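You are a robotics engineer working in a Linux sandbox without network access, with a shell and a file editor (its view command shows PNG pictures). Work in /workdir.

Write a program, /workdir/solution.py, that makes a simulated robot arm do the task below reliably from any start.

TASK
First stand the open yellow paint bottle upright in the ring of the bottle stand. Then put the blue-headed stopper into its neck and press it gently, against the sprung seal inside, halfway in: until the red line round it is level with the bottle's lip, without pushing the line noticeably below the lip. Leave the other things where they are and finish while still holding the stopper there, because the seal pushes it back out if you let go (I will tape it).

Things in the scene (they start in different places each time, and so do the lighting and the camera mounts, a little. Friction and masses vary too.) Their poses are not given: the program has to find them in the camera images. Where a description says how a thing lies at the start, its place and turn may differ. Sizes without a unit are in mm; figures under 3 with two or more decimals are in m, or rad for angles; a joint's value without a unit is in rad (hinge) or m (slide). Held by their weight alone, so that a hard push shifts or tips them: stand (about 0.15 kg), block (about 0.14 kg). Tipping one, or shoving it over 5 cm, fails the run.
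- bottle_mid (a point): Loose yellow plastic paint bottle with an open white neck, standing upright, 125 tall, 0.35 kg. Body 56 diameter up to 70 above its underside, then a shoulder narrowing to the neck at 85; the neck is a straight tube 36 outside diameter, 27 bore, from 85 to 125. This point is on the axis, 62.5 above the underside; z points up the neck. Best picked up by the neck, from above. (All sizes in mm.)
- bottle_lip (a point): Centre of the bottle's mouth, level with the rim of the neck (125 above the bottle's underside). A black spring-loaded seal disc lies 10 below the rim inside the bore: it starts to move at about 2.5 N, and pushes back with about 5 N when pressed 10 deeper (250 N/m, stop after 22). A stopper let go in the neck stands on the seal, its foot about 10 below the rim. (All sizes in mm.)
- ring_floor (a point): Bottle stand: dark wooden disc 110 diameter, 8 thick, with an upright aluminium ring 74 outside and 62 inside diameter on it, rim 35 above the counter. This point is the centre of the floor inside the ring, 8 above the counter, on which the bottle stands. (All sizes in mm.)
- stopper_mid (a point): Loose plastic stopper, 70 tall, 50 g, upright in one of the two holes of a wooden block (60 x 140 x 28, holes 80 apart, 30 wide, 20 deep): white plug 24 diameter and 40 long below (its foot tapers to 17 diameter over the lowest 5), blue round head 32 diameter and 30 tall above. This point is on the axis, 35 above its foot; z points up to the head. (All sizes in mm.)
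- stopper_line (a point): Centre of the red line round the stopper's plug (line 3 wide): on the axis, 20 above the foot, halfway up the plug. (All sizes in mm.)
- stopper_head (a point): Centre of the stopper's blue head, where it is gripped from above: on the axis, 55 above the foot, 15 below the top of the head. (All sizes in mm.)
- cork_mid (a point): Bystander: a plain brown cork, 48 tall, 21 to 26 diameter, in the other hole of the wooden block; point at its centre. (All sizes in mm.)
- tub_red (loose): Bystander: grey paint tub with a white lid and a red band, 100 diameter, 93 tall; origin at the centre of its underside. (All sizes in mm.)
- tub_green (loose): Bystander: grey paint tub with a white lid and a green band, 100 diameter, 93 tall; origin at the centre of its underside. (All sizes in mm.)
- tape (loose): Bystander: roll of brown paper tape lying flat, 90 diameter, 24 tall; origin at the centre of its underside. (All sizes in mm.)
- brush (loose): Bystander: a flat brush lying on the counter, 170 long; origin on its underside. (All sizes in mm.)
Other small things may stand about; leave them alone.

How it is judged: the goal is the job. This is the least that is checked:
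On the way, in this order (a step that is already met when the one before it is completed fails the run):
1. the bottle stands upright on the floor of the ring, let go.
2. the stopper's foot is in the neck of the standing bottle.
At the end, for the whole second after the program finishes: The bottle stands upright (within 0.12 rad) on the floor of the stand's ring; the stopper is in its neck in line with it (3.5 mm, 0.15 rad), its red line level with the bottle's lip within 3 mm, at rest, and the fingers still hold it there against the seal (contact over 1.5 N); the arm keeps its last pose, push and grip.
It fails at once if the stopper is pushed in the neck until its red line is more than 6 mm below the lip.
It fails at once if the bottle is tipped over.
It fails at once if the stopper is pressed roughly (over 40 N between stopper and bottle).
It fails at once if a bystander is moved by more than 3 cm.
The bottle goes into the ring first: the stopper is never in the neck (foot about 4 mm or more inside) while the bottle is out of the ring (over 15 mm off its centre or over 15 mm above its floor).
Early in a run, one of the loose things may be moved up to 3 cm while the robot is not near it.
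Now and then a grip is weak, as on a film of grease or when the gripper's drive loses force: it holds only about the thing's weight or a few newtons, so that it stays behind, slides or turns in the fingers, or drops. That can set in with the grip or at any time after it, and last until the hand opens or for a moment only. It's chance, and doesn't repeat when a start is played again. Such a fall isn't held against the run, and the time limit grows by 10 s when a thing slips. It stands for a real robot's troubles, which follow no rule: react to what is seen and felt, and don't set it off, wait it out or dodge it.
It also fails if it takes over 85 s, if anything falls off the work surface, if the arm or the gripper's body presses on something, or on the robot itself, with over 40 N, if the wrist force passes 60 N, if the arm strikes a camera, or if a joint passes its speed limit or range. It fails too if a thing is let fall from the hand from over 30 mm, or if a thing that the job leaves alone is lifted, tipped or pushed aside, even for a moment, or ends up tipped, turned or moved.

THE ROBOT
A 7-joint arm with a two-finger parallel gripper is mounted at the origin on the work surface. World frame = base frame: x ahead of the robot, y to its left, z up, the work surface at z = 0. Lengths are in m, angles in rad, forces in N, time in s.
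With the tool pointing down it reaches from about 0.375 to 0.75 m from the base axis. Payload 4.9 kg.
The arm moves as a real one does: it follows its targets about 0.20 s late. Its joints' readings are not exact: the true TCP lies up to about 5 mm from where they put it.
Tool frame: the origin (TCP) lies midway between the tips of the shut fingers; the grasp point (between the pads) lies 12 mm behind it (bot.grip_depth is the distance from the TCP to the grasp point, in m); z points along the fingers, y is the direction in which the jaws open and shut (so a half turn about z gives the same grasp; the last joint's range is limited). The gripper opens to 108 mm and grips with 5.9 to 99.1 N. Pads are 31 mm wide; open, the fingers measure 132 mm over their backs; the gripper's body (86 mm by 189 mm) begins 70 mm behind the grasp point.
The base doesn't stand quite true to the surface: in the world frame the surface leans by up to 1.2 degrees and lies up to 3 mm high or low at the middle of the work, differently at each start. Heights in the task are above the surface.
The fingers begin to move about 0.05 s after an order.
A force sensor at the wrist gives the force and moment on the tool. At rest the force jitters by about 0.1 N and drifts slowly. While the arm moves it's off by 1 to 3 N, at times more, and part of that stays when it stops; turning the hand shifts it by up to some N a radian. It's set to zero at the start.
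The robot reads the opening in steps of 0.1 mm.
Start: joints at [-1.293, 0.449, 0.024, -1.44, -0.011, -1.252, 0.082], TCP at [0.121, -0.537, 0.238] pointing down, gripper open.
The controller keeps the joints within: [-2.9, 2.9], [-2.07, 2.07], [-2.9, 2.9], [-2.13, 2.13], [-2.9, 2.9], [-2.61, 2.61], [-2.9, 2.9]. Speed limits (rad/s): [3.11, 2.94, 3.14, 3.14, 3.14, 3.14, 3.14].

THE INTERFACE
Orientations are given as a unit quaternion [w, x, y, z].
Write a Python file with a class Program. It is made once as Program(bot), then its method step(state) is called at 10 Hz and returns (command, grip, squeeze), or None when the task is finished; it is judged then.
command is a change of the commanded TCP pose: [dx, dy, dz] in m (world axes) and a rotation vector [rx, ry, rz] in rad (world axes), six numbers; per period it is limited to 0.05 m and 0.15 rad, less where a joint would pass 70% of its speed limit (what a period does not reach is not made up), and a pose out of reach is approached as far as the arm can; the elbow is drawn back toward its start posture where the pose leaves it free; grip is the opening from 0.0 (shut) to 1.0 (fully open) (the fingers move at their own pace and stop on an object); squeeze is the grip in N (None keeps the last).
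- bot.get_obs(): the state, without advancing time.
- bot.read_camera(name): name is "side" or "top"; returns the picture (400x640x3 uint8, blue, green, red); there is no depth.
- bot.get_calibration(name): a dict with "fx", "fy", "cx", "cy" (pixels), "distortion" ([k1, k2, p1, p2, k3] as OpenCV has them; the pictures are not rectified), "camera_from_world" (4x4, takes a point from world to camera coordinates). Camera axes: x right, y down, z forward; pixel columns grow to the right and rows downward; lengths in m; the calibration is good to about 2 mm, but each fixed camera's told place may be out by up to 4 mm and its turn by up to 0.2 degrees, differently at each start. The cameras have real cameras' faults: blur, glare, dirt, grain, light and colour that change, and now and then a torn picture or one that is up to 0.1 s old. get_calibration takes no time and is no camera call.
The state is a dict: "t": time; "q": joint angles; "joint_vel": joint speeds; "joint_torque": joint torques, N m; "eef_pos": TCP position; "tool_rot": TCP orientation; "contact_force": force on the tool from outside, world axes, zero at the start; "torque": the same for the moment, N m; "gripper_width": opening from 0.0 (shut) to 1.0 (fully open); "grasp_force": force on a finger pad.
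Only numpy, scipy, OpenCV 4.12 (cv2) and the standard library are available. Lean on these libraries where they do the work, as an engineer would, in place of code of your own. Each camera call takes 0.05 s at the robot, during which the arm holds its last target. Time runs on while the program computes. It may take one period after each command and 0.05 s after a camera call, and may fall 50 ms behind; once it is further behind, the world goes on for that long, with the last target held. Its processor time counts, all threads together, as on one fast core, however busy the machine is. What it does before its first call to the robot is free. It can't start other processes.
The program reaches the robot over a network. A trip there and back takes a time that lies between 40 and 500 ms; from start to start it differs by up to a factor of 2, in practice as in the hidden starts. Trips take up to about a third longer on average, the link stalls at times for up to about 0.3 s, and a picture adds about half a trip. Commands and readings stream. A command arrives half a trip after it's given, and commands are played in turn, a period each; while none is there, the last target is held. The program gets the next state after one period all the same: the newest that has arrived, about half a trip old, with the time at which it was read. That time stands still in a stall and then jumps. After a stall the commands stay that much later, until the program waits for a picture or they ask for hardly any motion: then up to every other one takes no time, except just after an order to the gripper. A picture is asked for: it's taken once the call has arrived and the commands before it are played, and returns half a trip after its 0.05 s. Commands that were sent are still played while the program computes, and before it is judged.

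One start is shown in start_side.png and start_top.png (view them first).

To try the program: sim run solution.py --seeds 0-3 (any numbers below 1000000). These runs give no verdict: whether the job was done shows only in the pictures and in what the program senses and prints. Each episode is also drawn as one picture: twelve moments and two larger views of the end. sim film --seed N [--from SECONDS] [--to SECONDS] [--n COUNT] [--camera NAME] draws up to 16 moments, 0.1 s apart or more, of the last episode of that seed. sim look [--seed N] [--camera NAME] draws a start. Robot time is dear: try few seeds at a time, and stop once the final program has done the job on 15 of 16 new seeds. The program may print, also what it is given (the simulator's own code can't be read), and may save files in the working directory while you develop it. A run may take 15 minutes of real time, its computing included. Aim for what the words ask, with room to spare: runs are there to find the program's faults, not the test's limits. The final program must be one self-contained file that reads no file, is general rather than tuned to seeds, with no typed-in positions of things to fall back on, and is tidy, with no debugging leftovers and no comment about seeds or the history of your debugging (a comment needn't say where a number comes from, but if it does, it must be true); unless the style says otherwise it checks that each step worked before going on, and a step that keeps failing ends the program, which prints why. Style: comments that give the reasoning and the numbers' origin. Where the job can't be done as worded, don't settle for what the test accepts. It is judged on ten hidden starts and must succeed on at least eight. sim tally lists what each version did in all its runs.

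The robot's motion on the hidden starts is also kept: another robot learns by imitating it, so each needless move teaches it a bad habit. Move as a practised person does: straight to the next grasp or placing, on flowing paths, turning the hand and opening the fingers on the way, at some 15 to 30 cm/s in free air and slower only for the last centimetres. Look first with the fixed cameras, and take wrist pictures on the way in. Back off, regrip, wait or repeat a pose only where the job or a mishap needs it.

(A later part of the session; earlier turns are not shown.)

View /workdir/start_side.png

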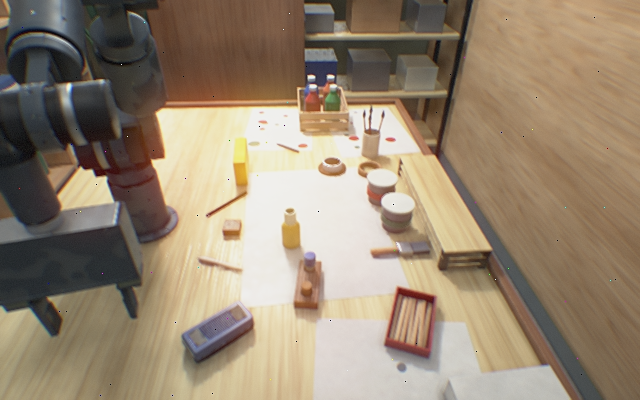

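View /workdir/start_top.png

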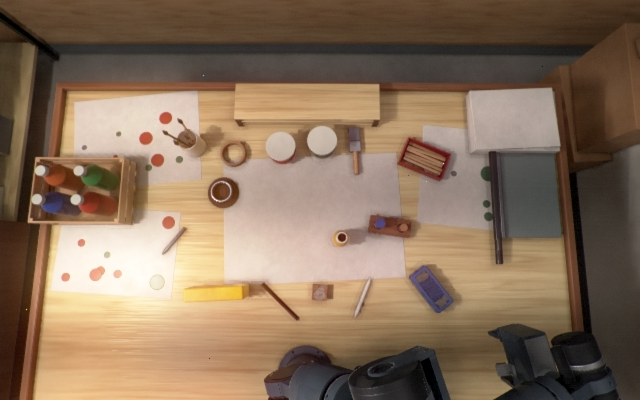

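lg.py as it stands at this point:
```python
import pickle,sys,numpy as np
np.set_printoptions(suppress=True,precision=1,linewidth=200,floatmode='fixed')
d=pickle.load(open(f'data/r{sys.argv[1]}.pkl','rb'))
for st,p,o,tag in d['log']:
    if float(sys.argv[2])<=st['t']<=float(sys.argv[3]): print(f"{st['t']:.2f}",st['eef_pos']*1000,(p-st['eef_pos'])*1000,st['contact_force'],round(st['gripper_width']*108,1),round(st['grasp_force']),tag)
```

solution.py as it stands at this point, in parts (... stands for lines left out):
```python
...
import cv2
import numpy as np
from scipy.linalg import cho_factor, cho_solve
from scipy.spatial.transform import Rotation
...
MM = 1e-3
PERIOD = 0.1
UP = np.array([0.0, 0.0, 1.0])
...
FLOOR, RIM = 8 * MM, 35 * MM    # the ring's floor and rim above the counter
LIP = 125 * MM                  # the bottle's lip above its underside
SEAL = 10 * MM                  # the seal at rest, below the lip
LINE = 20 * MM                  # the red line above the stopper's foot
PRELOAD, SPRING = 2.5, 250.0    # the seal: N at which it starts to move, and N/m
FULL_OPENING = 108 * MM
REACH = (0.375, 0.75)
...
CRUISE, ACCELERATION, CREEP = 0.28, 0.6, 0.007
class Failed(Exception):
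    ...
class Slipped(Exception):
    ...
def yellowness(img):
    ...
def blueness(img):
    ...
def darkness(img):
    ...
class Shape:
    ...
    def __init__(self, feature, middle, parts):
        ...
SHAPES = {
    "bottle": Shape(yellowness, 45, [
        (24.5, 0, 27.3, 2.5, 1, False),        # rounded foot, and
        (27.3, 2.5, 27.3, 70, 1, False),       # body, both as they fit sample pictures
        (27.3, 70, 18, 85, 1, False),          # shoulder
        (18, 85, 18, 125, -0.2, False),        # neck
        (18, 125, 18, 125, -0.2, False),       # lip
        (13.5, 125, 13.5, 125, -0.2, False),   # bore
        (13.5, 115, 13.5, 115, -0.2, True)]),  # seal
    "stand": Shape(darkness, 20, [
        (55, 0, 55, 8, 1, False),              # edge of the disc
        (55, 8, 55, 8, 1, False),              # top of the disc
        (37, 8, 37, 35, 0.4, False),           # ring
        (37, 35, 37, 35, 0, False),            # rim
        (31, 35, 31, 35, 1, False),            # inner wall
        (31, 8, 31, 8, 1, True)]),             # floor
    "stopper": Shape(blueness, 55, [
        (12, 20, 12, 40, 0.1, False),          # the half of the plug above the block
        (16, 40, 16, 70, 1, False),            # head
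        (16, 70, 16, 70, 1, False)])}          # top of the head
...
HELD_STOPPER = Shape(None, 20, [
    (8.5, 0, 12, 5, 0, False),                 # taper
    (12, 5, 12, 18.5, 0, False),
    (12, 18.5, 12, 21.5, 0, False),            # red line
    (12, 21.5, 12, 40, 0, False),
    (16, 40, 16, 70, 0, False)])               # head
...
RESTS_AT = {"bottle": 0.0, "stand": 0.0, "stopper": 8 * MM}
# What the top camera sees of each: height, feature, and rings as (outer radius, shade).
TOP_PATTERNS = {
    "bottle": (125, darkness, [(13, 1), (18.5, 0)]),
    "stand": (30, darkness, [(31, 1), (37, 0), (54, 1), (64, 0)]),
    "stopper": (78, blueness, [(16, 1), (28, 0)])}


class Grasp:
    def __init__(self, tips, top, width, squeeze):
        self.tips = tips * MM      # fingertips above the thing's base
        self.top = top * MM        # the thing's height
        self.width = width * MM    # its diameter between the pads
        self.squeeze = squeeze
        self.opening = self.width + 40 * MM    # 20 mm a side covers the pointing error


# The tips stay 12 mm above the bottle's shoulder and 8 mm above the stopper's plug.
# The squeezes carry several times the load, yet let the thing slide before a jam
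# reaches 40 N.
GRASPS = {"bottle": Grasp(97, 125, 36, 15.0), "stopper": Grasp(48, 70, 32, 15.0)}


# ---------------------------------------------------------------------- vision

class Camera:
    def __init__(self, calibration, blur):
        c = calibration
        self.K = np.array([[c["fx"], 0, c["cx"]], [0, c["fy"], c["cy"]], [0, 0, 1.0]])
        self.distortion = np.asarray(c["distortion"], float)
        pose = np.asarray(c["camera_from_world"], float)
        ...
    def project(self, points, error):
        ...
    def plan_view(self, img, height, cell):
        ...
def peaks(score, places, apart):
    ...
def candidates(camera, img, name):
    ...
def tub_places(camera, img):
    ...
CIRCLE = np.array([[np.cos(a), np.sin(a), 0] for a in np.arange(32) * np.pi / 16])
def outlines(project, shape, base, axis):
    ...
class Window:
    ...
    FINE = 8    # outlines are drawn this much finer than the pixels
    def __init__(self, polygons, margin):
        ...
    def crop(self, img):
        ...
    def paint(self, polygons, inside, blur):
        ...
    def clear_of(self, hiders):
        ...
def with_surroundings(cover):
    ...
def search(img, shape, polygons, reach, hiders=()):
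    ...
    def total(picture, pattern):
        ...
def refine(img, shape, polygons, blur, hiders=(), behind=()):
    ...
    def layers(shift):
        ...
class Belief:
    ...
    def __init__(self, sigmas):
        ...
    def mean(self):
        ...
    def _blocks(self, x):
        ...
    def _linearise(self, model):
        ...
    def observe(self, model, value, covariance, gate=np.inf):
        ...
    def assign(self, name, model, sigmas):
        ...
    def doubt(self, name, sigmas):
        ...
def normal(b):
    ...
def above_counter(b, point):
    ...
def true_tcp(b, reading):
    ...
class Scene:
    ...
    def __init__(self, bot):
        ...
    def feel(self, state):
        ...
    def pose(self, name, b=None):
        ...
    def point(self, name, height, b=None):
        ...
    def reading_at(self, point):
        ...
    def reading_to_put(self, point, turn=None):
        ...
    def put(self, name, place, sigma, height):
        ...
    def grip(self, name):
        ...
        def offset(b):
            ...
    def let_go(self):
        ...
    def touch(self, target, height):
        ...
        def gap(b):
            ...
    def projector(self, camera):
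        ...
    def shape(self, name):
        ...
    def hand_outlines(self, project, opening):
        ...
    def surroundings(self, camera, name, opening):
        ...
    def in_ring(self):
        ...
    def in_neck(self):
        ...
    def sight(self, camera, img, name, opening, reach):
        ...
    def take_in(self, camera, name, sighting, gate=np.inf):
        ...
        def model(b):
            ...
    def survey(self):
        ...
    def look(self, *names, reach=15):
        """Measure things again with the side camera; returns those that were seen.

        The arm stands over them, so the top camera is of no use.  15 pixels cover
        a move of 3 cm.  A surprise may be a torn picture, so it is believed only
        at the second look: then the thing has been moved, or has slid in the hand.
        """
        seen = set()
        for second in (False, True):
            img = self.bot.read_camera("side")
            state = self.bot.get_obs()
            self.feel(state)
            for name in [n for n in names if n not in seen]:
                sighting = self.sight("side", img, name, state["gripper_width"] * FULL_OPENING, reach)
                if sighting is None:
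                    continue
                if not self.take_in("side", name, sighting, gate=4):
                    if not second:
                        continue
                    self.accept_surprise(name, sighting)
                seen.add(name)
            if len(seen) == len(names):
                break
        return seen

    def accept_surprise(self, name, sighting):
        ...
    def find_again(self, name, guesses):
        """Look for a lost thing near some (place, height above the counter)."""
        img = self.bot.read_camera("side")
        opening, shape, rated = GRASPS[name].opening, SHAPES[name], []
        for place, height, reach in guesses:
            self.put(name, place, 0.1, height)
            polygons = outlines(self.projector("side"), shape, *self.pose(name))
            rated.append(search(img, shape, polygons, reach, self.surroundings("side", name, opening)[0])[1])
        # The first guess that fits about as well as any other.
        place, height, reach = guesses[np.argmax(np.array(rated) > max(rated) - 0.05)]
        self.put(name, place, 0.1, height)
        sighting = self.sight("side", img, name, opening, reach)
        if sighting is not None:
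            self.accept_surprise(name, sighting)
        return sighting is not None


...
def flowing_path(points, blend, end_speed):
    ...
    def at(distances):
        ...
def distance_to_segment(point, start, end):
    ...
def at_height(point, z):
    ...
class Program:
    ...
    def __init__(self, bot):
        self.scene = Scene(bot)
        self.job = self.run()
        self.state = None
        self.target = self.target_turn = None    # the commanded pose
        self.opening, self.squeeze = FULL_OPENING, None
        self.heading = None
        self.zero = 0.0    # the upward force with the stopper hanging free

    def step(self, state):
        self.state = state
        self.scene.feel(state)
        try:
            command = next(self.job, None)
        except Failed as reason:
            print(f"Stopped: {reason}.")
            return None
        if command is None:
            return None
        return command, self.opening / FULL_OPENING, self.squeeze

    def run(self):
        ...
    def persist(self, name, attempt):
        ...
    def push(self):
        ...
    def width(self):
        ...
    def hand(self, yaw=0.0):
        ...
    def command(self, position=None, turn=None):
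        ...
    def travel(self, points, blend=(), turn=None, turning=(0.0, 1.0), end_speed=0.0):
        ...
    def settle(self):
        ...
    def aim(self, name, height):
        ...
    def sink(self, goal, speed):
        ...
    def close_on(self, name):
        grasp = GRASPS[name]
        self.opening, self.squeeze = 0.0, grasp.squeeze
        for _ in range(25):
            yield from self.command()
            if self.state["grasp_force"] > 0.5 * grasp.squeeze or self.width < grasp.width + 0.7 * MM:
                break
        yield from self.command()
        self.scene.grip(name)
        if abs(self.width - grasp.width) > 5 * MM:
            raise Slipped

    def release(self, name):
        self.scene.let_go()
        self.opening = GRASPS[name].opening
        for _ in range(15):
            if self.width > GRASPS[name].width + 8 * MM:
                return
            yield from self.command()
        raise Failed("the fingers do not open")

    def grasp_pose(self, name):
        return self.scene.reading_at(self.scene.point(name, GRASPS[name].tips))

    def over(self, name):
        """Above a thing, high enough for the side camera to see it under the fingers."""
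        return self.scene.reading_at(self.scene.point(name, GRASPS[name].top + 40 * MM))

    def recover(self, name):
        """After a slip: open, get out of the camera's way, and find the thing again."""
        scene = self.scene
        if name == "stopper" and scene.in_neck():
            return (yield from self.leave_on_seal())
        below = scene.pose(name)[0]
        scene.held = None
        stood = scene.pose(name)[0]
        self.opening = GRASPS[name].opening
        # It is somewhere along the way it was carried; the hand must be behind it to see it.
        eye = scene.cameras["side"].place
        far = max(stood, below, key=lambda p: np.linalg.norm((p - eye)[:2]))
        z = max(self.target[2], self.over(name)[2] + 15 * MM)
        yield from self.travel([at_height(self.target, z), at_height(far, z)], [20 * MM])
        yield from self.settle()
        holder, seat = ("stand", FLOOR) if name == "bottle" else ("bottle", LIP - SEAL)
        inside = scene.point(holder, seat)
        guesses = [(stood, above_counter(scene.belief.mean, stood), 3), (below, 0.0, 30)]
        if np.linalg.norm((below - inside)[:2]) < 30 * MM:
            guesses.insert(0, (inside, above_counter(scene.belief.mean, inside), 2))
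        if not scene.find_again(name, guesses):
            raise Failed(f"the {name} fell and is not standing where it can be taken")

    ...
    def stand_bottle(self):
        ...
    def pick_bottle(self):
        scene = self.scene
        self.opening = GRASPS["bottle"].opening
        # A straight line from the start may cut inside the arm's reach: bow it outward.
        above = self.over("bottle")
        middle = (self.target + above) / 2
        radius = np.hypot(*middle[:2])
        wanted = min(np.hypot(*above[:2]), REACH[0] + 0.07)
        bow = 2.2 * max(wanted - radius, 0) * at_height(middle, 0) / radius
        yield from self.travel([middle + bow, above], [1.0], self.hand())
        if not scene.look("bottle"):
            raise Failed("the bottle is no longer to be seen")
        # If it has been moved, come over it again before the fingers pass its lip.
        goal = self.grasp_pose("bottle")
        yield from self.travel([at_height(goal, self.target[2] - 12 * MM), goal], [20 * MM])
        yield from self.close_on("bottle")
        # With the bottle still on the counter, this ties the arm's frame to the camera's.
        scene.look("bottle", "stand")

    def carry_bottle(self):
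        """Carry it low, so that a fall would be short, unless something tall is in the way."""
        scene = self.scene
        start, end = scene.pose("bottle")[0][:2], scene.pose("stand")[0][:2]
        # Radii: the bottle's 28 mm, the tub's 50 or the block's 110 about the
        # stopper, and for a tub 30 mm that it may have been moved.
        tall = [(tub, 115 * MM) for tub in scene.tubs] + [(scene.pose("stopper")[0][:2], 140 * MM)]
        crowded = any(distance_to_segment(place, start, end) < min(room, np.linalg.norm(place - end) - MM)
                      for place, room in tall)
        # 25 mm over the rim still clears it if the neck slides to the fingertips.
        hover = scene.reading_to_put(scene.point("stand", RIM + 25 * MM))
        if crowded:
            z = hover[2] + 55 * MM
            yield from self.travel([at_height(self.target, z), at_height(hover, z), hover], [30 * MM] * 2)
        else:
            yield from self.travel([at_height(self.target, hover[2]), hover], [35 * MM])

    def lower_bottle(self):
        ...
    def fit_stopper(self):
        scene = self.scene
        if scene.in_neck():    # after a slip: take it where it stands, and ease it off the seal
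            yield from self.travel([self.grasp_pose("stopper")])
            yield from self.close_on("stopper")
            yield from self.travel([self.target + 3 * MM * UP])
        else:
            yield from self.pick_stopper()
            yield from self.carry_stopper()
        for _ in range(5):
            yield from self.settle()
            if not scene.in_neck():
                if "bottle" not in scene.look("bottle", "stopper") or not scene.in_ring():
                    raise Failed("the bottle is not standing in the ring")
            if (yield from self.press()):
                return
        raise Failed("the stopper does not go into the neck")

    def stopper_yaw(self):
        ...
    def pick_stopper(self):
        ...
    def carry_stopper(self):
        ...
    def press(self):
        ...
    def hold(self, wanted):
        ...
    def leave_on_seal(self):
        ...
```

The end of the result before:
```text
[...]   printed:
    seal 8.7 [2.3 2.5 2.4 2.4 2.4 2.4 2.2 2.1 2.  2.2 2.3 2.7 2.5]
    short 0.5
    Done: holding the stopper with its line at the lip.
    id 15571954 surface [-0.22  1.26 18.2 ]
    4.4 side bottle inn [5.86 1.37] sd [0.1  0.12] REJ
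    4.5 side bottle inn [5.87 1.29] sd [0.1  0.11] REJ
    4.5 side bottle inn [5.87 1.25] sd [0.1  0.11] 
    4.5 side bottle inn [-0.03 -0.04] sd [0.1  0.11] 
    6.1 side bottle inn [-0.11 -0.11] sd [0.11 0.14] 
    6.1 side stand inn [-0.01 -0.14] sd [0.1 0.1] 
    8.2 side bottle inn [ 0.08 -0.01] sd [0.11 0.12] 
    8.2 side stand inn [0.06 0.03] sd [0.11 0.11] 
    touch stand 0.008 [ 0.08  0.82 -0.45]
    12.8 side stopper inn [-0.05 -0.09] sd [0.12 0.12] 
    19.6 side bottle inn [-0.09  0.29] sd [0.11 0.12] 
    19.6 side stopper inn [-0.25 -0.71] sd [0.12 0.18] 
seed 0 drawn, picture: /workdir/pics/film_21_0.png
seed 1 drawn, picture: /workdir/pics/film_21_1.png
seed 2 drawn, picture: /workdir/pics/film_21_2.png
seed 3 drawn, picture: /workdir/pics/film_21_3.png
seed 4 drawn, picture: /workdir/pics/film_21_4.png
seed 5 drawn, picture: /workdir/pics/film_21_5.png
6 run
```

```bash
cd /workdir; sim film --seed 1 --from 3.5 --to 5.0 --n 16 --camera side; sim film --seed 4 --from 3.6 --to 6.6 --n 16 --camera side; python3 lg.py 15550295 3.4 8.5
```

```text
picture: /workdir/pics/part_1_1.png
picture: /workdir/pics/part_2_4.png
3.48 [515.1 -28.8 178.8] [ 46.3  88.6 -10.8] [ 1.3  0.9 -0.3] 76.0 0 pick_bottle/travel
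3.59 [529.1  -2.8 176.0] [38.4 75.3 -9.4] [1.5 0.9 0.4] 76.0 0 pick_bottle/travel
3.68 [540.4  18.9 173.7] [30.3 60.2 -7.7] [ 0.4 -0.0  0.1] 76.0 0 pick_bottle/travel
3.78 [551.2  40.6 171.2] [21.5 42.3 -5.6] [1.1 0.9 0.1] 76.0 0 pick_bottle/travel
3.88 [559.6  58.3 169.1] [13.1 24.7 -6.3] [ 0.3  0.5 -1.0] 76.0 0 pick_bottle/travel
4.31 [572.3  81.5 166.1] [  0.2   1.7 -11.6] [ 0.8 -0.3 -0.1] 76.0 0 pick_bottle/travel
4.41 [572.5  81.7 166.0] [ -0.1   1.5 -25.4] [ 0.8 -0.2  0.4] 76.0 0 pick_bottle/travel
4.52 [573.0  82.0 164.1] [ -0.6   1.2 -41.5] [0.7 0.2 0.5] 76.0 0 pick_bottle/travel
4.62 [573.5  82.3 158.3] [ -1.1   0.9 -49.6] [1.0 0.2 0.6] 76.0 0 pick_bottle/travel
4.72 [573.2  82.7 147.6] [ -0.7   0.5 -47.2] [ 1.2 -0.0  0.1] 76.0 0 pick_bottle/travel
4.82 [572.8  83.0 132.8] [ -0.3   0.3 -35.2] [ 1.1 -0.2  1.2] 76.0 0 pick_bottle/travel
4.92 [572.3  82.9 118.2] [  0.2   0.3 -20.6] [ 0.9  0.7 -0.2] 76.0 0 pick_bottle/close_on
5.01 [571.9  82.9 107.9] [  0.5   0.3 -10.3] [ 0.5  0.3 -1.1] 76.0 0 pick_bottle/close_on
5.11 [572.0  83.0 101.6] [ 0.4  0.2 -3.9] [ 0.5  0.3 -1.0] 71.5 0 pick_bottle/close_on
5.22 [572.3  83.3  99.2] [ 0.1 -0.1 -1.6] [1.2 1.5 1.2] 58.4 1 pick_bottle/close_on
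5.31 [572.1  83.4  98.5] [ 0.4 -0.1 -0.9] [0.7 1.1 1.5] 46.4 1 pick_bottle/close_on
5.42 [572.2  83.0  98.3] [ 0.2  0.2 -0.7] [0.7 1.2 2.4] 38.2 14 pick_bottle/close_on
5.52 [572.5  83.1  98.3] [-0.1  0.2  2.3] [0.9 1.2 2.9] 38.2 15 carry_bottle/travel
5.94 [572.7  83.1  98.2] [-0.3  0.1 10.7] [0.7 1.4 5.8] 38.2 15 carry_bottle/travel
6.04 [572.5  83.5  98.2] [-0.1 -0.2 24.8] [ 0.4 -4.4  0.3] 35.0 14 carry_bottle/travel
6.14 [571.9  82.8  99.0] [-1.6  3.3 41.0] [ 1.0  0.6 -2.7] 34.7 15 carry_bottle/travel
6.24 [571.5  82.7 104.1] [-7.0 11.1 46.9] [ 0.4  0.1 -3.8] 34.7 15 carry_bottle/travel
6.34 [571.6  82.9 115.1] [-16.8  24.1  41.0] [ 0.3 -0.3 -4.4] 34.7 15 carry_bottle/travel
6.44 [571.1  84.8 129.9] [-29.9  40.6  26.4] [ 1.1 -0.5 -3.7] 34.7 15 carry_bottle/travel
6.53 [568.1  89.6 142.1] [-43.0  57.4  14.1] [ 2.0 -0.6 -2.7] 34.7 15 carry_bottle/travel
6.64 [561.2 100.1 151.7] [-52.3  68.6   4.5] [ 1.5 -1.0 -2.0] 34.7 15 carry_bottle/travel
6.73 [551.5 112.3 154.7] [-58.7  78.2   1.5] [ 0.7  0.5 -2.8] 34.7 15 carry_bottle/travel
6.83 [539.2 128.3 155.7] [-61.5  82.4   0.5] [ 0.9 -0.0 -3.0] 34.7 15 carry_bottle/travel
6.93 [523.0 150.6 156.4] [-57.1  76.0  -0.2] [ 2.3  1.2 -2.1] 34.7 15 carry_bottle/travel
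7.03 [507.2 172.0 156.8] [-49.7  65.8  -0.5] [ 1.1 -0.1 -3.3] 34.7 15 carry_bottle/travel
7.14 [490.4 194.7 156.9] [-37.8  49.8  -0.7] [ 0.9  0.0 -3.6] 34.7 15 carry_bottle/travel
7.24 [476.6 213.2 157.0] [-25.7  33.7  -0.8] [-0.1  0.5 -3.2] 34.7 15 carry_bottle/travel
7.34 [465.5 227.8 157.1] [-14.6  19.0  -0.8] [ 0.6  1.0 -3.1] 34.7 15 settle
7.44 [457.7 238.0 157.0] [-6.8  8.8 -0.7] [-0.4  1.0 -3.3] 34.7 15 settle
7.54 [453.6 243.4 156.7] [-2.7  3.5 -0.5] [ 0.5  0.7 -3.1] 34.7 15 settle
7.64 [452.0 245.2 156.7] [-1.1  1.6 -0.4] [ 0.5  0.6 -3.2] 34.7 15 settle
7.73 [451.4 245.5 156.7] [-0.4  1.7 -2.8] [ 0.8 -0.0 -3.3] 34.7 15 lower_bottle/sink
8.18 [450.9 246.5 156.4] [ 0.1  0.8 -3.6] [ 1.0  0.2 -3.5] 34.7 15 lower_bottle/sink
8.28 [450.9 246.7 156.2] [ 0.0  0.7 -4.2] [ 0.9  0.4 -3.1] 34.7 15 lower_bottle/sink
8.38 [451.2 246.9 155.4] [-0.2  0.4 -4.0] [ 0.8  0.4 -3.3] 34.7 15 lower_bottle/sink
8.48 [451.3 247.1 154.0] [-0.3  0.2 -3.3] [ 0.5  0.3 -3.3] 34.7 15 lower_bottle/sink
```

View /workdir/pics/part_1_1.png

View /workdir/pics/part_2_4.png

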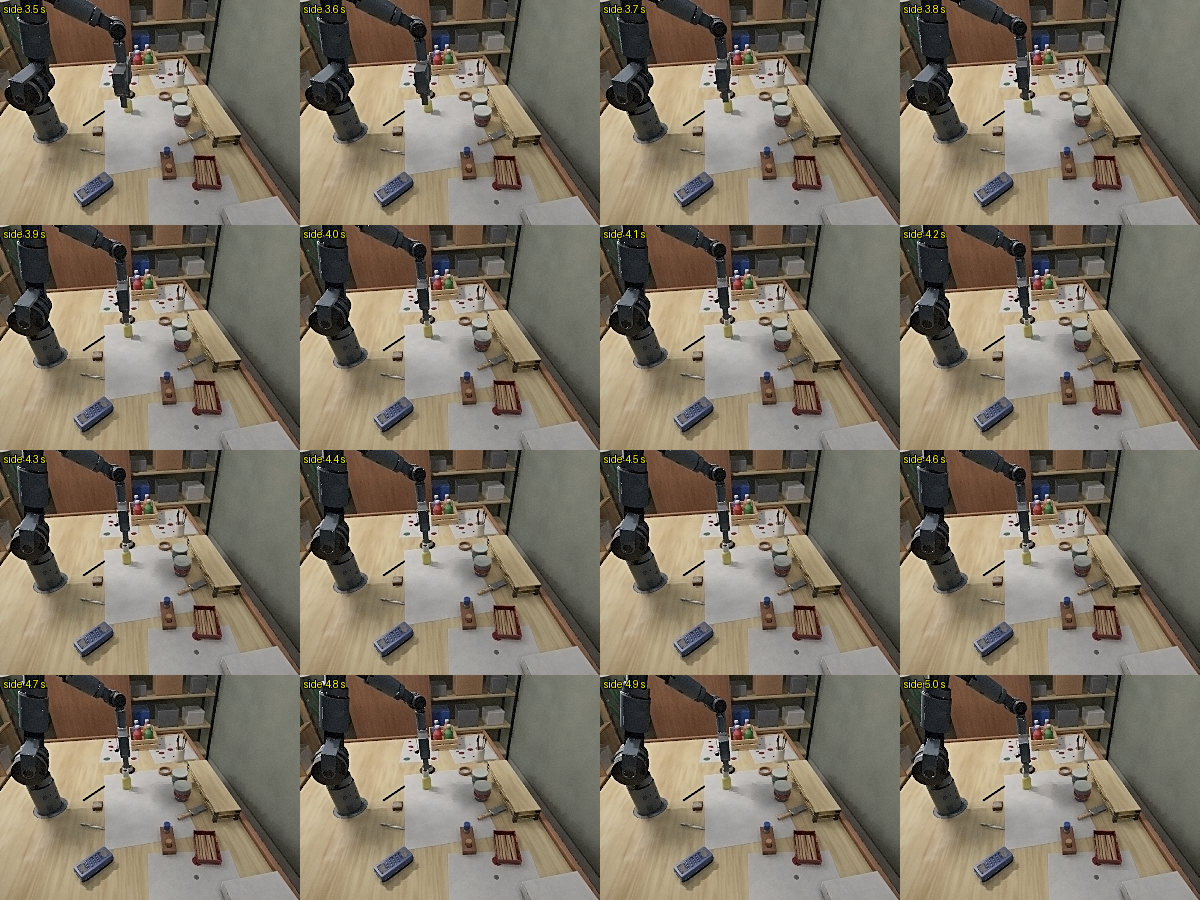

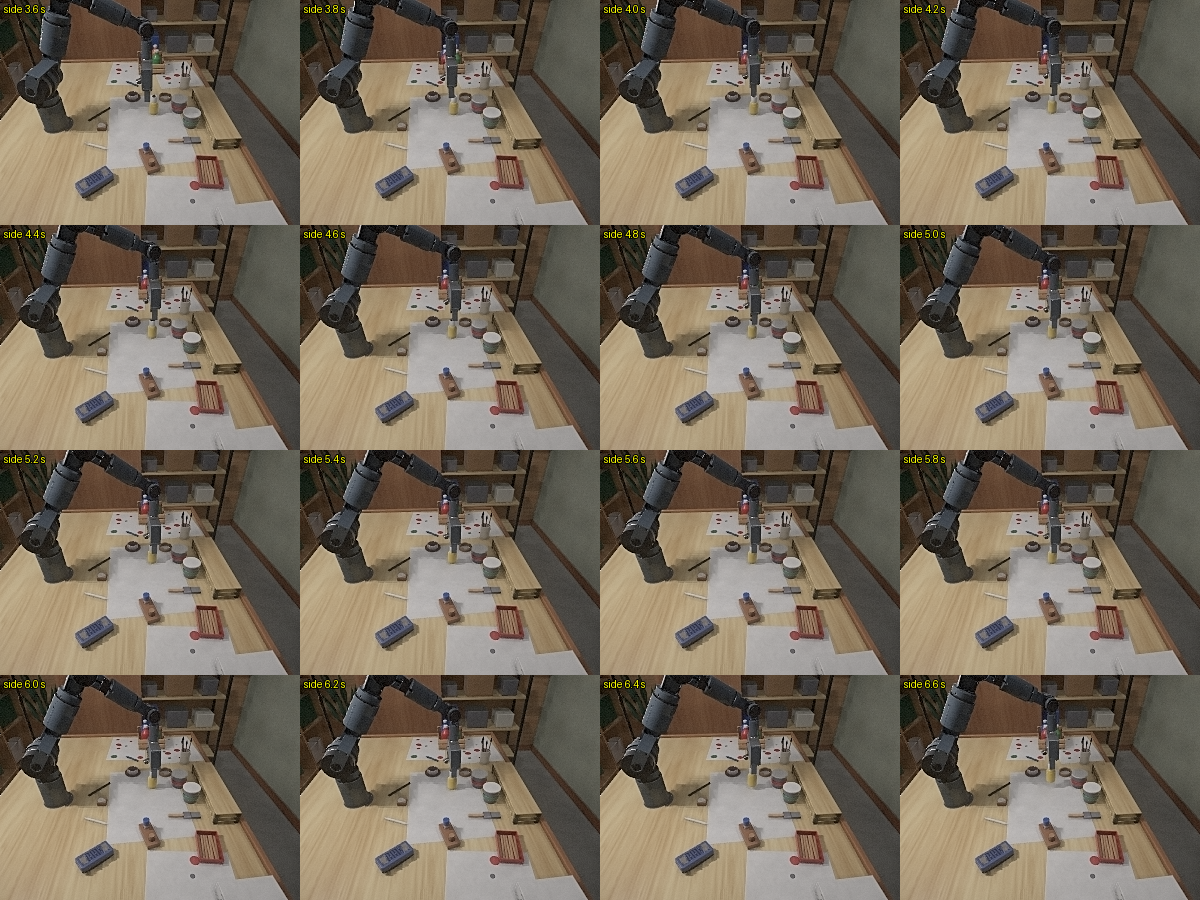

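```bash
cd /workdir; python3 - <<'E'
import cv2,numpy as np
rows=[]
for f,(u,v) in(('pics/part_1_1.png',(127,98)),('pics/part_2_4.png',(152,100))):
    im=cv2.imread(f);t=[]
    for k in range(16):
        x,y=k%4*300+u,k//4*225+v
        c=cv2.resize(im[y-20:y+20,x-14:x+14],None,fx=7,fy=7,interpolation=cv2.INTER_CUBIC);c[:,98]=(0,0,255);c[230,:]=(0,0,255);t.append(c)
    rows+=[np.hstack(t[:8]),np.hstack(t[8:])]
cv2.imwrite('pics/z1.png',np.vstack(rows))
E
```

View /workdir/pics/z1.png

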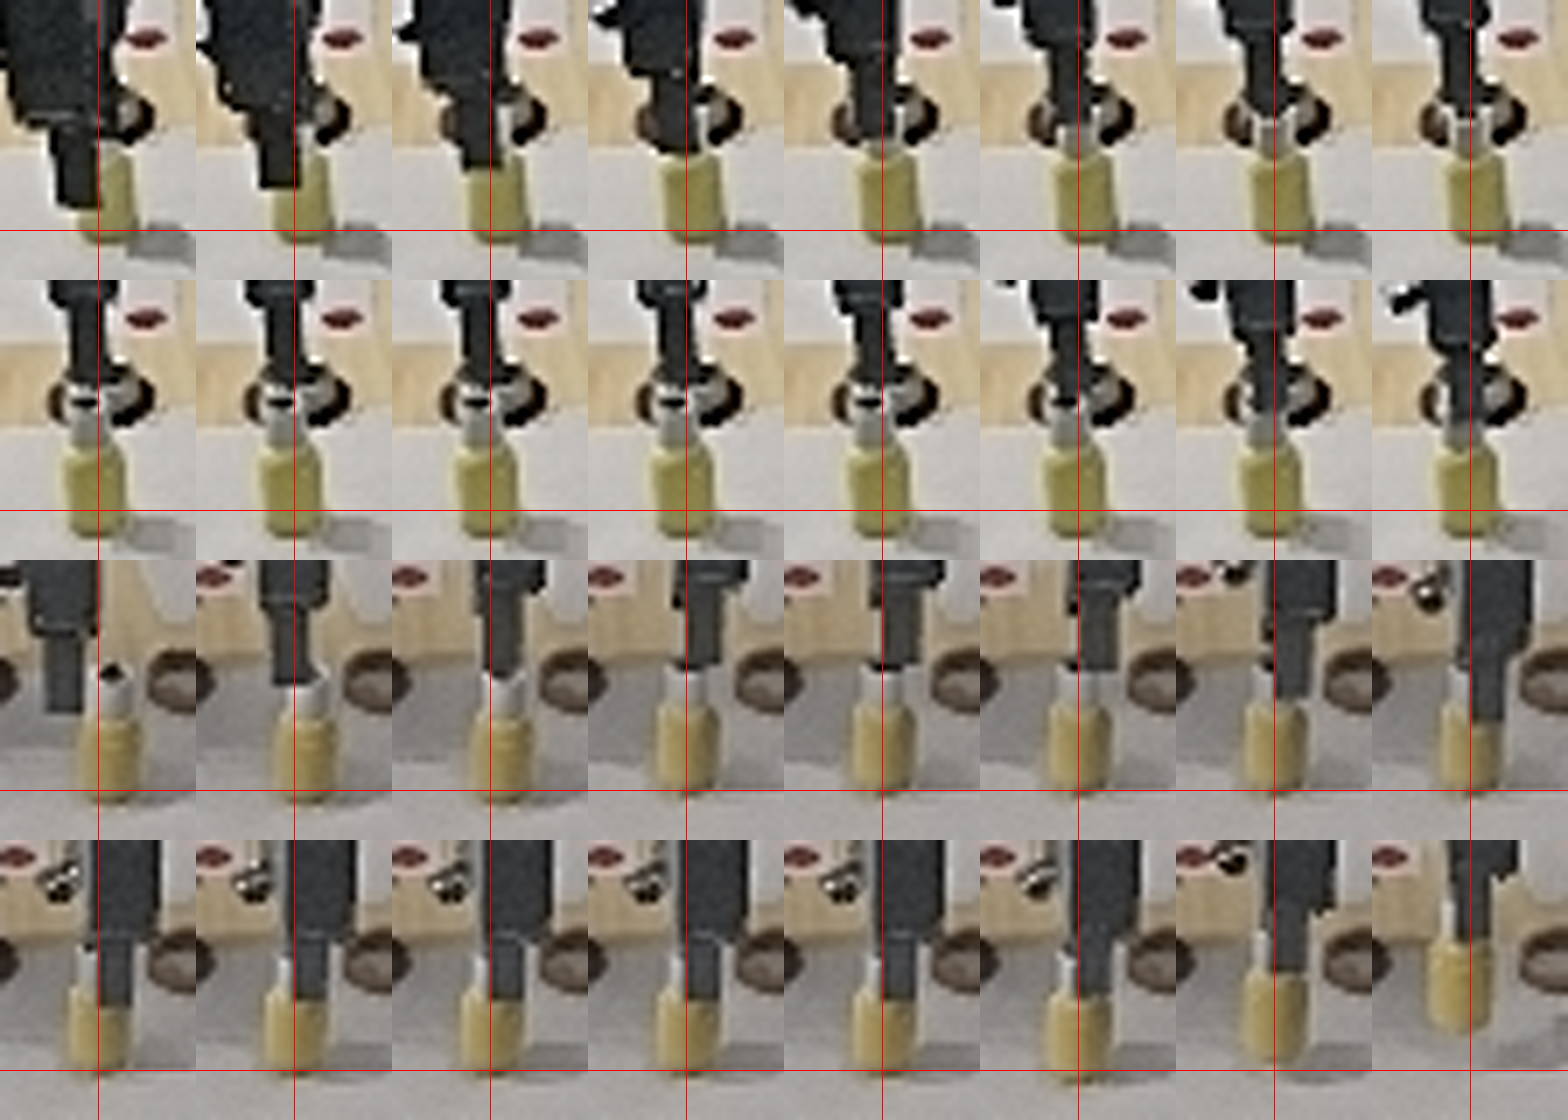

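```bash
cd /workdir; for s in 0 3 5; do sim film --seed $s --from 0.4 --to 4.9 --n 16 --camera side; done; sim film --seed 2 --from 0.5 --to 6.5 --n 16 --camera side; python3 - <<'E'
import cv2,numpy as np,glob
rows=[]
for s,(u,v) in((0,(253,165)),(3,(287,158)),(5,(305,183)),(2,(294,210))):
    f=sorted(glob.glob(f'pics/part_*_{s}.png'))[-1]
    im=cv2.imread(f);t=[];u=int((u-322)*.53+150);v=int((v-200)*.53+112)
    for k in range(16):
        x,y=k%4*300+u,k//4*225+v
        c=cv2.resize(im[y-20:y+20,x-14:x+14],None,fx=4,fy=4,interpolation=cv2.INTER_CUBIC);c[:,56]=(0,0,255);c[110,:]=(0,0,255);t.append(c)
    rows+=[np.hstack(t)]
cv2.imwrite('pics/z1.png',np.vstack(rows))
E
```

View /workdir/pics/z1.png

```text
picture: /workdir/pics/part_3_0.png
picture: /workdir/pics/part_4_3.png
picture: /workdir/pics/part_5_5.png
picture: /workdir/pics/part_6_2.png
```

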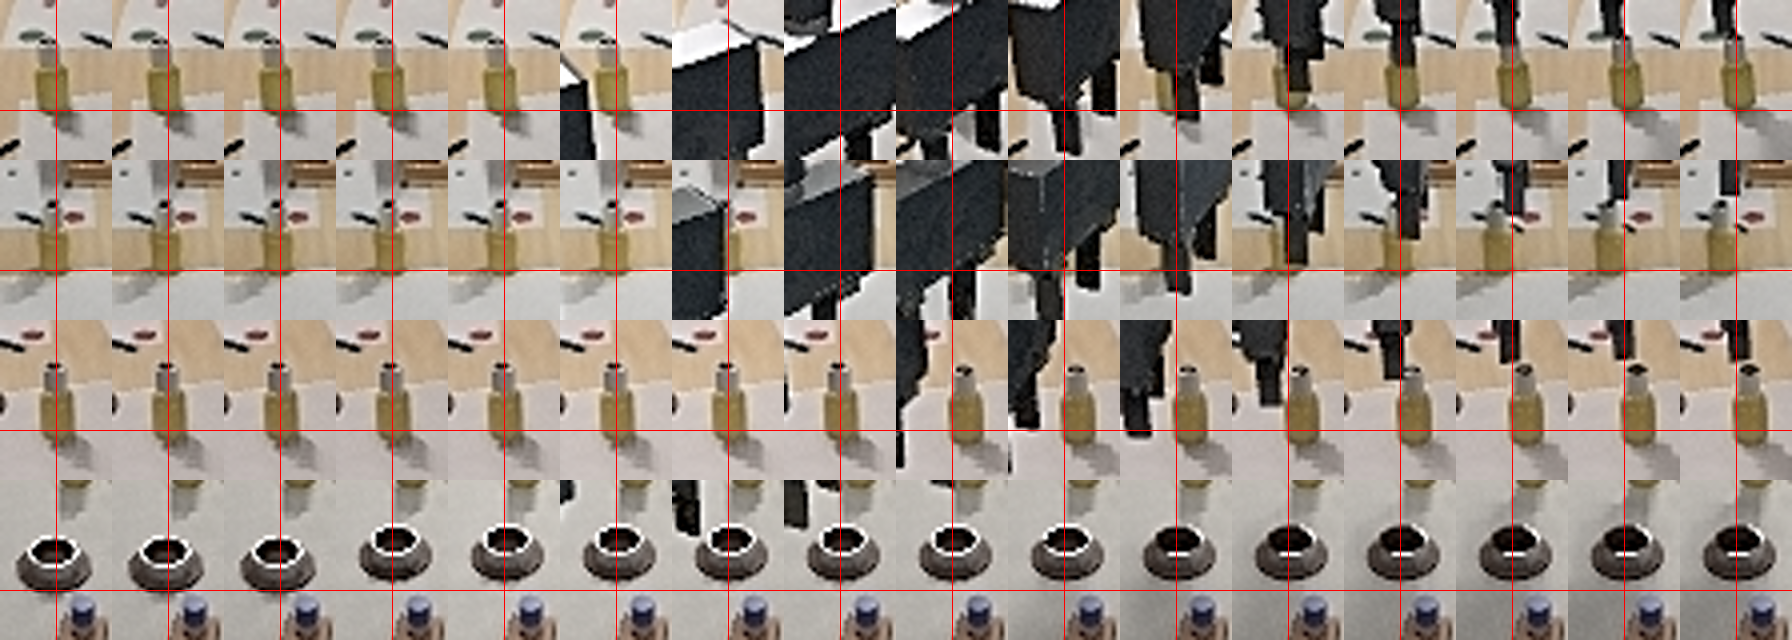

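```bash
cd /workdir; cat > ed.py <<'E'
s=open('/workdir/solution.py').read()
def rep(a,b):
    global s
    assert s.count(a)==1,(s.count(a),a)
    s=s.replace(a,b)
def between(a,b,new):
    global s
    i=s.index(a);j=s.index(b,i) if b else len(s)
    s=s[:i]+new+s[j:]
def save(): open('/workdir/solution.py','w').write(s)
E
python3 - <<'E'
exec(open('ed.py').read())
between("class Grasp:","# ---------------------------------------------------------------------- vision",'''class Grasp:
    def __init__(self, tips, top, width, opening):
        self.tips = tips * MM          # fingertips above the thing's base
        self.top = top * MM            # the thing's height
        self.width = width * MM        # its diameter between the pads
        self.opening = opening * MM    # the jaws on the way in


# The tips stay 12 mm above the bottle's shoulder and 8 mm above the stopper's plug.
# The jaws stay wide for the bottle, which may yet be moved, and narrow enough at
# the stopper to miss the cork, 80 mm away.
GRASPS = {"bottle": Grasp(97, 125, 36, 106), "stopper": Grasp(48, 70, 32, 72)}
# Several times what the bottle's weight needs, yet a jammed thing slides before 40 N.
SQUEEZE = 15.0


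''')
rep("self.opening, self.squeeze = FULL_OPENING, None","self.opening = FULL_OPENING")
rep("self.opening / FULL_OPENING, self.squeeze","self.opening / FULL_OPENING, SQUEEZE")
rep("self.opening, self.squeeze = 0.0, grasp.squeeze","self.opening = 0.0")
rep("0.5 * grasp.squeeze","0.5 * SQUEEZE")
rep("""        self.scene.let_go()
        self.opening = GRASPS[name].opening
""","""        self.scene.let_go()
        self.opening = GRASPS["stopper"].opening    # wide enough for either thing
""")
between("    def over(self","    def recover",'''    def over(self, name, clearance):
        return self.scene.reading_at(self.scene.point(name, GRASPS[name].top + clearance))

''')
rep("self.over(name)[2] + 15 * MM)","self.over(name, 55 * MM)[2])")
rep('''        above = self.over("bottle")
''','')
rep('''        # A straight line from the start''','''        # The last look is taken from close above, since it may be moved until the hand is near.
        above = self.over("bottle", 15 * MM)
        # A straight line from the start''')
between("        # If it has been moved, come over","    def carry_bottle",'''        goal = self.grasp_pose("bottle")
        yield from self.travel([at_height(goal, self.target[2] - 5 * MM), goal], [15 * MM])
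        yield from self.close_on("bottle")
        # With the bottle still on the counter, this ties the arm's frame to the camera's.
        if scene.look("bottle", "stand").get("bottle") != "as expected":
            raise Slipped

''')
rep("Measure things again with the side camera; returns those that were seen.","Measure things again with the side camera; says how each one was found, if at all.")
rep("seen = set()","seen = {}")
between("""                if not self.take_in("side", name, sighting, gate=4):""","            if len(seen)",'''                if self.take_in("side", name, sighting, gate=4):
                    seen[name] = "as expected"
                elif second:
                    self.accept_surprise(name, sighting)
                    seen[name] = "moved"
''')
rep('''        opening, shape, rated = GRASPS[name].opening, SHAPES[name], []''','''        opening, shape, rated = GRASPS[name].opening, SHAPES[name], []''')
rep('''            if not scene.in_neck():
                if "bottle" not in scene.look("bottle", "stopper") or not scene.in_ring():
                    raise Failed("the bottle is not standing in the ring")
''','''            if not scene.in_neck():
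                seen = scene.look("bottle", "stopper")
                if seen.get("bottle") == "moved":
                    scene.look("stand")
                if "bottle" not in seen or not scene.in_ring():
                    raise Failed("the bottle is not standing in the ring")
''')
save()
E
cat >> dev.py <<'E'
def truth(sc,img,st):
    pr=sc.projector('top');cam=sc.cameras['top'];out=[]
    for n,hide in(('bottle',0),('stand',1)):
        pol=outlines(pr,SHAPES[n],*sc.pose(n));h=sc.hand_outlines(pr,.04)[1]
        bp=outlines(pr,SHAPES['bottle'],*sc.pose('bottle'));sp=outlines(pr,SHAPES['stand'],*sc.pose('stand'))
        r=_rf0(img,SHAPES[n],pol,.5,h+(list(bp) if hide else []),[] if hide else list(zip(sp,SHAPES['stand'].inside)))
        if r is None: return None
        p=sc.point(n,.11 if n=='bottle' else .02);J=(pr([p+[1e-3,0,0],p+[0,1e-3,0]])-pr(p)).T
        out.append(sc.pose(n)[0][:2]*1000+np.linalg.solve(J,r[0]))
    return out[0]-out[1]
_rf0=refine
if os.path.exists('/workdir/truth'):
    def cs(s):
        im=s.b.read_camera('top');EV.append(f"TRUTH bottle-ring {truth(s.scene,im,s.state)} belief {(s.scene.pose('bottle')[0]-s.scene.pose('stand')[0])*1000}")
        yield from _P.carry_stopper(s)
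    Program.carry_stopper=cs
E
touch truth; sim run dev.py --seeds 1,4,6-9 2>&1 | grep -v drawn
```

```text
seed 1: ran (36.01 s, 0.36 s of it while the program computed)
  peaks (forces smoothed over 0.04 s; joint_speed as a share of its limit): {'wrist_N': 16.48, 'joint_speed': 0.18}
  printed:
    The bottle slipped; taking it again.
    The bottle met the ring; looking again.
    The bottle met the ring; looking again.
    seal 13.3 [2.6 2.3 2.5 2.6 2.3 2.3 2.2 2.4 2.2 2.2 2.3 2.2]
    short 0.0
    Done: holding the stopper with its line at the lip.
    id 15724100 surface [ -2.35 -11.14   4.65]
    4.3 side bottle inn [-0.12 -0.29] sd [0.11 0.13] 
    5.9 side bottle inn [-2.77  1.24] sd [0.11 0.14] REJ
    5.9 side stand UNSEEN
    6.1 side bottle inn [-2.75  1.35] sd [0.11 0.13] REJ
    6.1 side bottle inn [-2.75  1.35] sd [0.11 0.13] 
    6.1 side stand UNSEEN
    7.5 side bottle inn [-2.59  2.81] sd [0.1  0.11] 
    7.5 side bottle inn [ 0.01 -0.03] sd [0.1  0.11] 
    8.3 side bottle inn [0.03 0.14] sd [0.1  0.12] 
    10.0 side bottle inn [-0.08 -0.25] sd [0.11 0.14] 
    10.0 side stand UNSEEN
    10.2 side stand UNSEEN
    12.4 side bottle inn [0.24 0.68] sd [0.11 0.12] 
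    12.4 side stand inn [ 0.03 -0.17] sd [0.11 0.11] 
    touch stand 0.035 [ 0.09  0.12 -2.9 ]
    15.1 side bottle inn [-0.1  -0.07] sd [0.11 0.13] 
    15.1 side stand inn [-0.04 -0.39] sd [0.11 0.11] 
    touch stand 0.035 [ 0.25 -0.37 -0.15]
    17.2 side bottle inn [-0.04  0.03] sd [0.11 0.13] 
    17.2 side stand inn [-0.08 -0.52] sd [0.11 0.11] REJ
    17.4 side stand inn [-0.07 -0.46] sd [0.11 0.11] 
    touch stand 0.008 [0.43 0.16 2.66]
    21.1 side stopper inn [-0.04 -0.05] sd [0.11 0.12] 
    TRUTH bottle-ring [-0.24  4.09] belief [0.89 1.17 9.71]
    29.6 side bottle inn [-0.04  0.03] sd [0.11 0.11] 
    29.6 side stopper inn [-0.01 -1.05] sd [0.11 0.17] 
seed 4: ran (26.15 s, 0.38 s of it while the program computed)
  peaks (forces smoothed over 0.04 s; joint_speed as a share of its limit): {'wrist_N': 17.51, 'joint_speed': 0.2}
  printed:
    seal 11.8 [2.8 2.7 3.  2.8 2.9 2.6 2.4 2.7 2.7 2.7 3.  2.8 2.7]
    short 0.5
    Done: holding the stopper with its line at the lip.
    id 15724083 surface [0.2  0.4  2.81]
    4.2 side bottle inn [-0.19  0.16] sd [0.2  0.24] 
    5.8 side bottle inn [-0.31 -1.34] sd [0.25 0.31] 
    5.8 side stand inn [ 0.03 -0.01] sd [0.13 0.13] 
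    8.0 side bottle inn [0.37 1.02] sd [0.21 0.16] 
    8.0 side stand inn [-0.09 -0.26] sd [0.15 0.14] 
    touch stand 0.008 [ 0.13  0.64 -1.42]
    12.4 side stopper inn [ 0.09 -0.04] sd [0.14 0.16] 
    TRUTH bottle-ring [ 0.82 -0.95] belief [ 0.6  -0.27  7.71]
    19.9 side bottle inn [0.2  0.07] sd [0.16 0.15] 
    19.9 side stopper inn [ 0.34 -0.13] sd [0.14 0.3 ] 
seed 6: ran (30.35 s, 0.41 s of it while the program computed)
  peaks (forces smoothed over 0.04 s; joint_speed as a share of its limit): {'wrist_N': 28.59, 'joint_speed': 0.2}
  printed:
    The bottle met the ring; looking again.
    seal 12.1 [2.7 2.7 2.4 2.4 2.4 2.4 2.4 2.7 2.6 3.4 3.2 3.6 3.2]
    short -3.0
    Done: holding the stopper with its line at the lip.
    id 15724108 surface [ 1.72 -6.33  6.16]
    5.3 side bottle inn [-4.28  0.69] sd [0.12 0.14] REJ
    5.5 side bottle inn [-4.26  0.72] sd [0.12 0.15] REJ
    5.5 side bottle inn [-4.26  0.72] sd [0.12 0.15] 
    5.5 side bottle inn [ 0.01 -0.  ] sd [0.12 0.15] 
    7.3 side bottle inn [ 0.17 -1.15] sd [0.12 0.17] 
    7.3 side stand inn [-0.03 -0.08] sd [0.1 0.1] 
    10.3 side bottle inn [-0.1   0.55] sd [0.11 0.12] 
    10.3 side stand inn [ 0.08 -0.27] sd [0.1  0.11] 
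    touch stand 0.035 [ 0.36 -0.5  -5.16]
    13.5 side bottle inn [-1.34 -0.21] sd [0.12 0.12] REJ
    13.5 side stand inn [ 0.04 -0.37] sd [0.11 0.11] 
    13.7 side bottle inn [-1.37 -0.29] sd [0.12 0.12] REJ
    13.7 side bottle inn [-1.37 -0.29] sd [0.12 0.12] 
    touch stand 0.008 [ 0.2  -0.22  1.87]
    18.4 side stopper inn [ 0.03 -0.03] sd [0.12 0.13] 
    TRUTH bottle-ring [-0.33 -0.46] belief [0.54 0.85 8.38]
    24.1 side bottle inn [-0.61  0.03] sd [0.12 0.11] 
    24.1 side stopper inn [-0.77  0.71] sd [0.12 0.15] 
seed 7: ran (25.2 s, 0.38 s of it while the program computed)
  peaks (forces smoothed over 0.04 s; joint_speed as a share of its limit): {'wrist_N': 21.93, 'joint_speed': 0.19}
  printed:
    seal 11.5 [2.3 2.4 2.5 2.4 2.5 2.2 2.4 2.5 2.2 2.4 2.5 1.9]
    short 1.5
    Done: holding the stopper with its line at the lip.
    id 15724104 surface [ 1.02 10.19 18.77]
    4.5 side bottle inn [-0.09  0.04] sd [0.11 0.14] 
    6.1 side bottle inn [-0.12 -0.2 ] sd [0.11 0.19] 
    6.1 side stand inn [ 6.31 -2.39] sd [0.1 0.1] REJ
    6.4 side stand inn [ 6.3  -2.38] sd [0.1 0.1] REJ
    6.4 side stand inn [ 6.3  -2.39] sd [0.1 0.1] 
    6.4 side stand inn [ 0.05 -0.03] sd [0.1 0.1] 
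    8.6 side bottle inn [0.53 0.12] sd [0.12 0.13] 
    8.6 side stand inn [0.01 0.05] sd [0.1  0.11] 
    touch stand 0.008 [ 0.26 -0.42  1.8 ]
    13.1 side stopper inn [-0.02  0.07] sd [0.13 0.14] 
    TRUTH bottle-ring [0.33 2.06] belief [0.91 0.81 8.16]
    19.1 side bottle inn [0.02 0.19] sd [0.11 0.12] 
    19.1 side stopper inn [0.03 1.37] sd [0.26 0.34] 
seed 8: ran (26.68 s, 0.42 s of it while the program computed)
  peaks (forces smoothed over 0.04 s; joint_speed as a share of its limit): {'wrist_N': 29.88, 'joint_speed': 0.18}
  printed:
    seal 11.7 [2.1 2.  2.5 2.2 2.4 2.1 2.3 2.1 2.4 2.5 2.3]
    short -1.1
    Done: holding the stopper with its line at the lip.
    id 15755448 surface [-0.69 -0.07 -0.05]
    5.1 side bottle inn [ 4.29 -1.07] sd [0.14 0.15] REJ
    5.2 side bottle inn [ 4.2  -1.18] sd [0.13 0.15] REJ
    5.2 side bottle inn [ 4.2  -1.18] sd [0.13 0.15] 
    5.2 side bottle inn [ 0.02 -0.01] sd [0.13 0.15] 
    7.0 side bottle inn [-0.02 -0.39] sd [0.15 0.16] 
    7.0 side stand inn [0.02 0.08] sd [0.1 0.1] 
    9.8 side bottle inn [0.41 0.39] sd [0.11 0.11] 
    9.8 side stand inn [ 0.02 -0.27] sd [0.1 0.1] 
    touch stand 0.008 [ 0.17 -0.49 -0.57]
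    14.8 side stopper inn [0.01 0.19] sd [0.11 0.12] 
    TRUTH bottle-ring [-0.21 -2.47] belief [ 0.32 -1.08  7.86]
    20.5 side bottle inn [-0.21 -0.35] sd [0.11 0.11] 
    20.5 side stopper inn [0.25 0.04] sd [0.14 0.18] 
seed 9: ran (29.67 s, 0.48 s of it while the program computed)
  peaks (forces smoothed over 0.04 s; joint_speed as a share of its limit): {'wrist_N': 10.85, 'joint_speed': 0.2}
  printed:
    The bottle slipped; taking it again.
    seal 12.1 [2.7 2.7 3.2 3.3 3.5 3.7 3.5 3.7 3.5 3.8 3.8 3.6]
    short -1.7
    Done: holding the stopper with its line at the lip.
    id 15759193 surface [ 3.57  1.31 -7.72]
    4.9 side bottle inn [-3.95 -2.35] sd [0.1  0.13] REJ
    5.1 side bottle inn [-3.98 -2.35] sd [0.11 0.13] REJ
    5.1 side bottle inn [-3.99 -2.36] sd [0.11 0.13] 
    5.1 side bottle inn [-0.04 -0.03] sd [0.11 0.13] 
    6.8 side bottle UNSEEN
    6.8 side stand inn [0.08 0.05] sd [0.1 0.1] 
    7.0 side bottle inn [ 0.   -3.81] sd [0.11 0.14] REJ
    7.0 side bottle inn [ 0.   -3.81] sd [0.11 0.14] 
    8.4 side bottle inn [ 0.06 -0.11] sd [0.1  0.11] 
    8.4 side bottle inn [-0.01  0.  ] sd [0.1  0.11] 
    9.2 side bottle inn [-0.03 -0.01] sd [0.1  0.12] 
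    10.7 side bottle inn [-0.14 -0.31] sd [0.11 0.15] 
    10.7 side stand inn [0.02 0.03] sd [0.1 0.1] 
    14.0 side bottle inn [-0.59 -0.66] sd [0.11 0.13] 
    14.0 side stand inn [ 0.04 -0.09] sd [0.1  0.11] 
    touch stand 0.008 [ 0.39 -0.2   2.79]
    17.9 side stopper inn [-0.02  0.04] sd [0.11 0.12] 
    TRUTH bottle-ring [2.1  3.78] belief [1.32 2.12 8.1 ]
    23.4 side bottle inn [0.02 0.19] sd [0.1  0.11] 
    23.4 side stopper inn [0.11 0.69] sd [0.11 0.17] 
6 run
```

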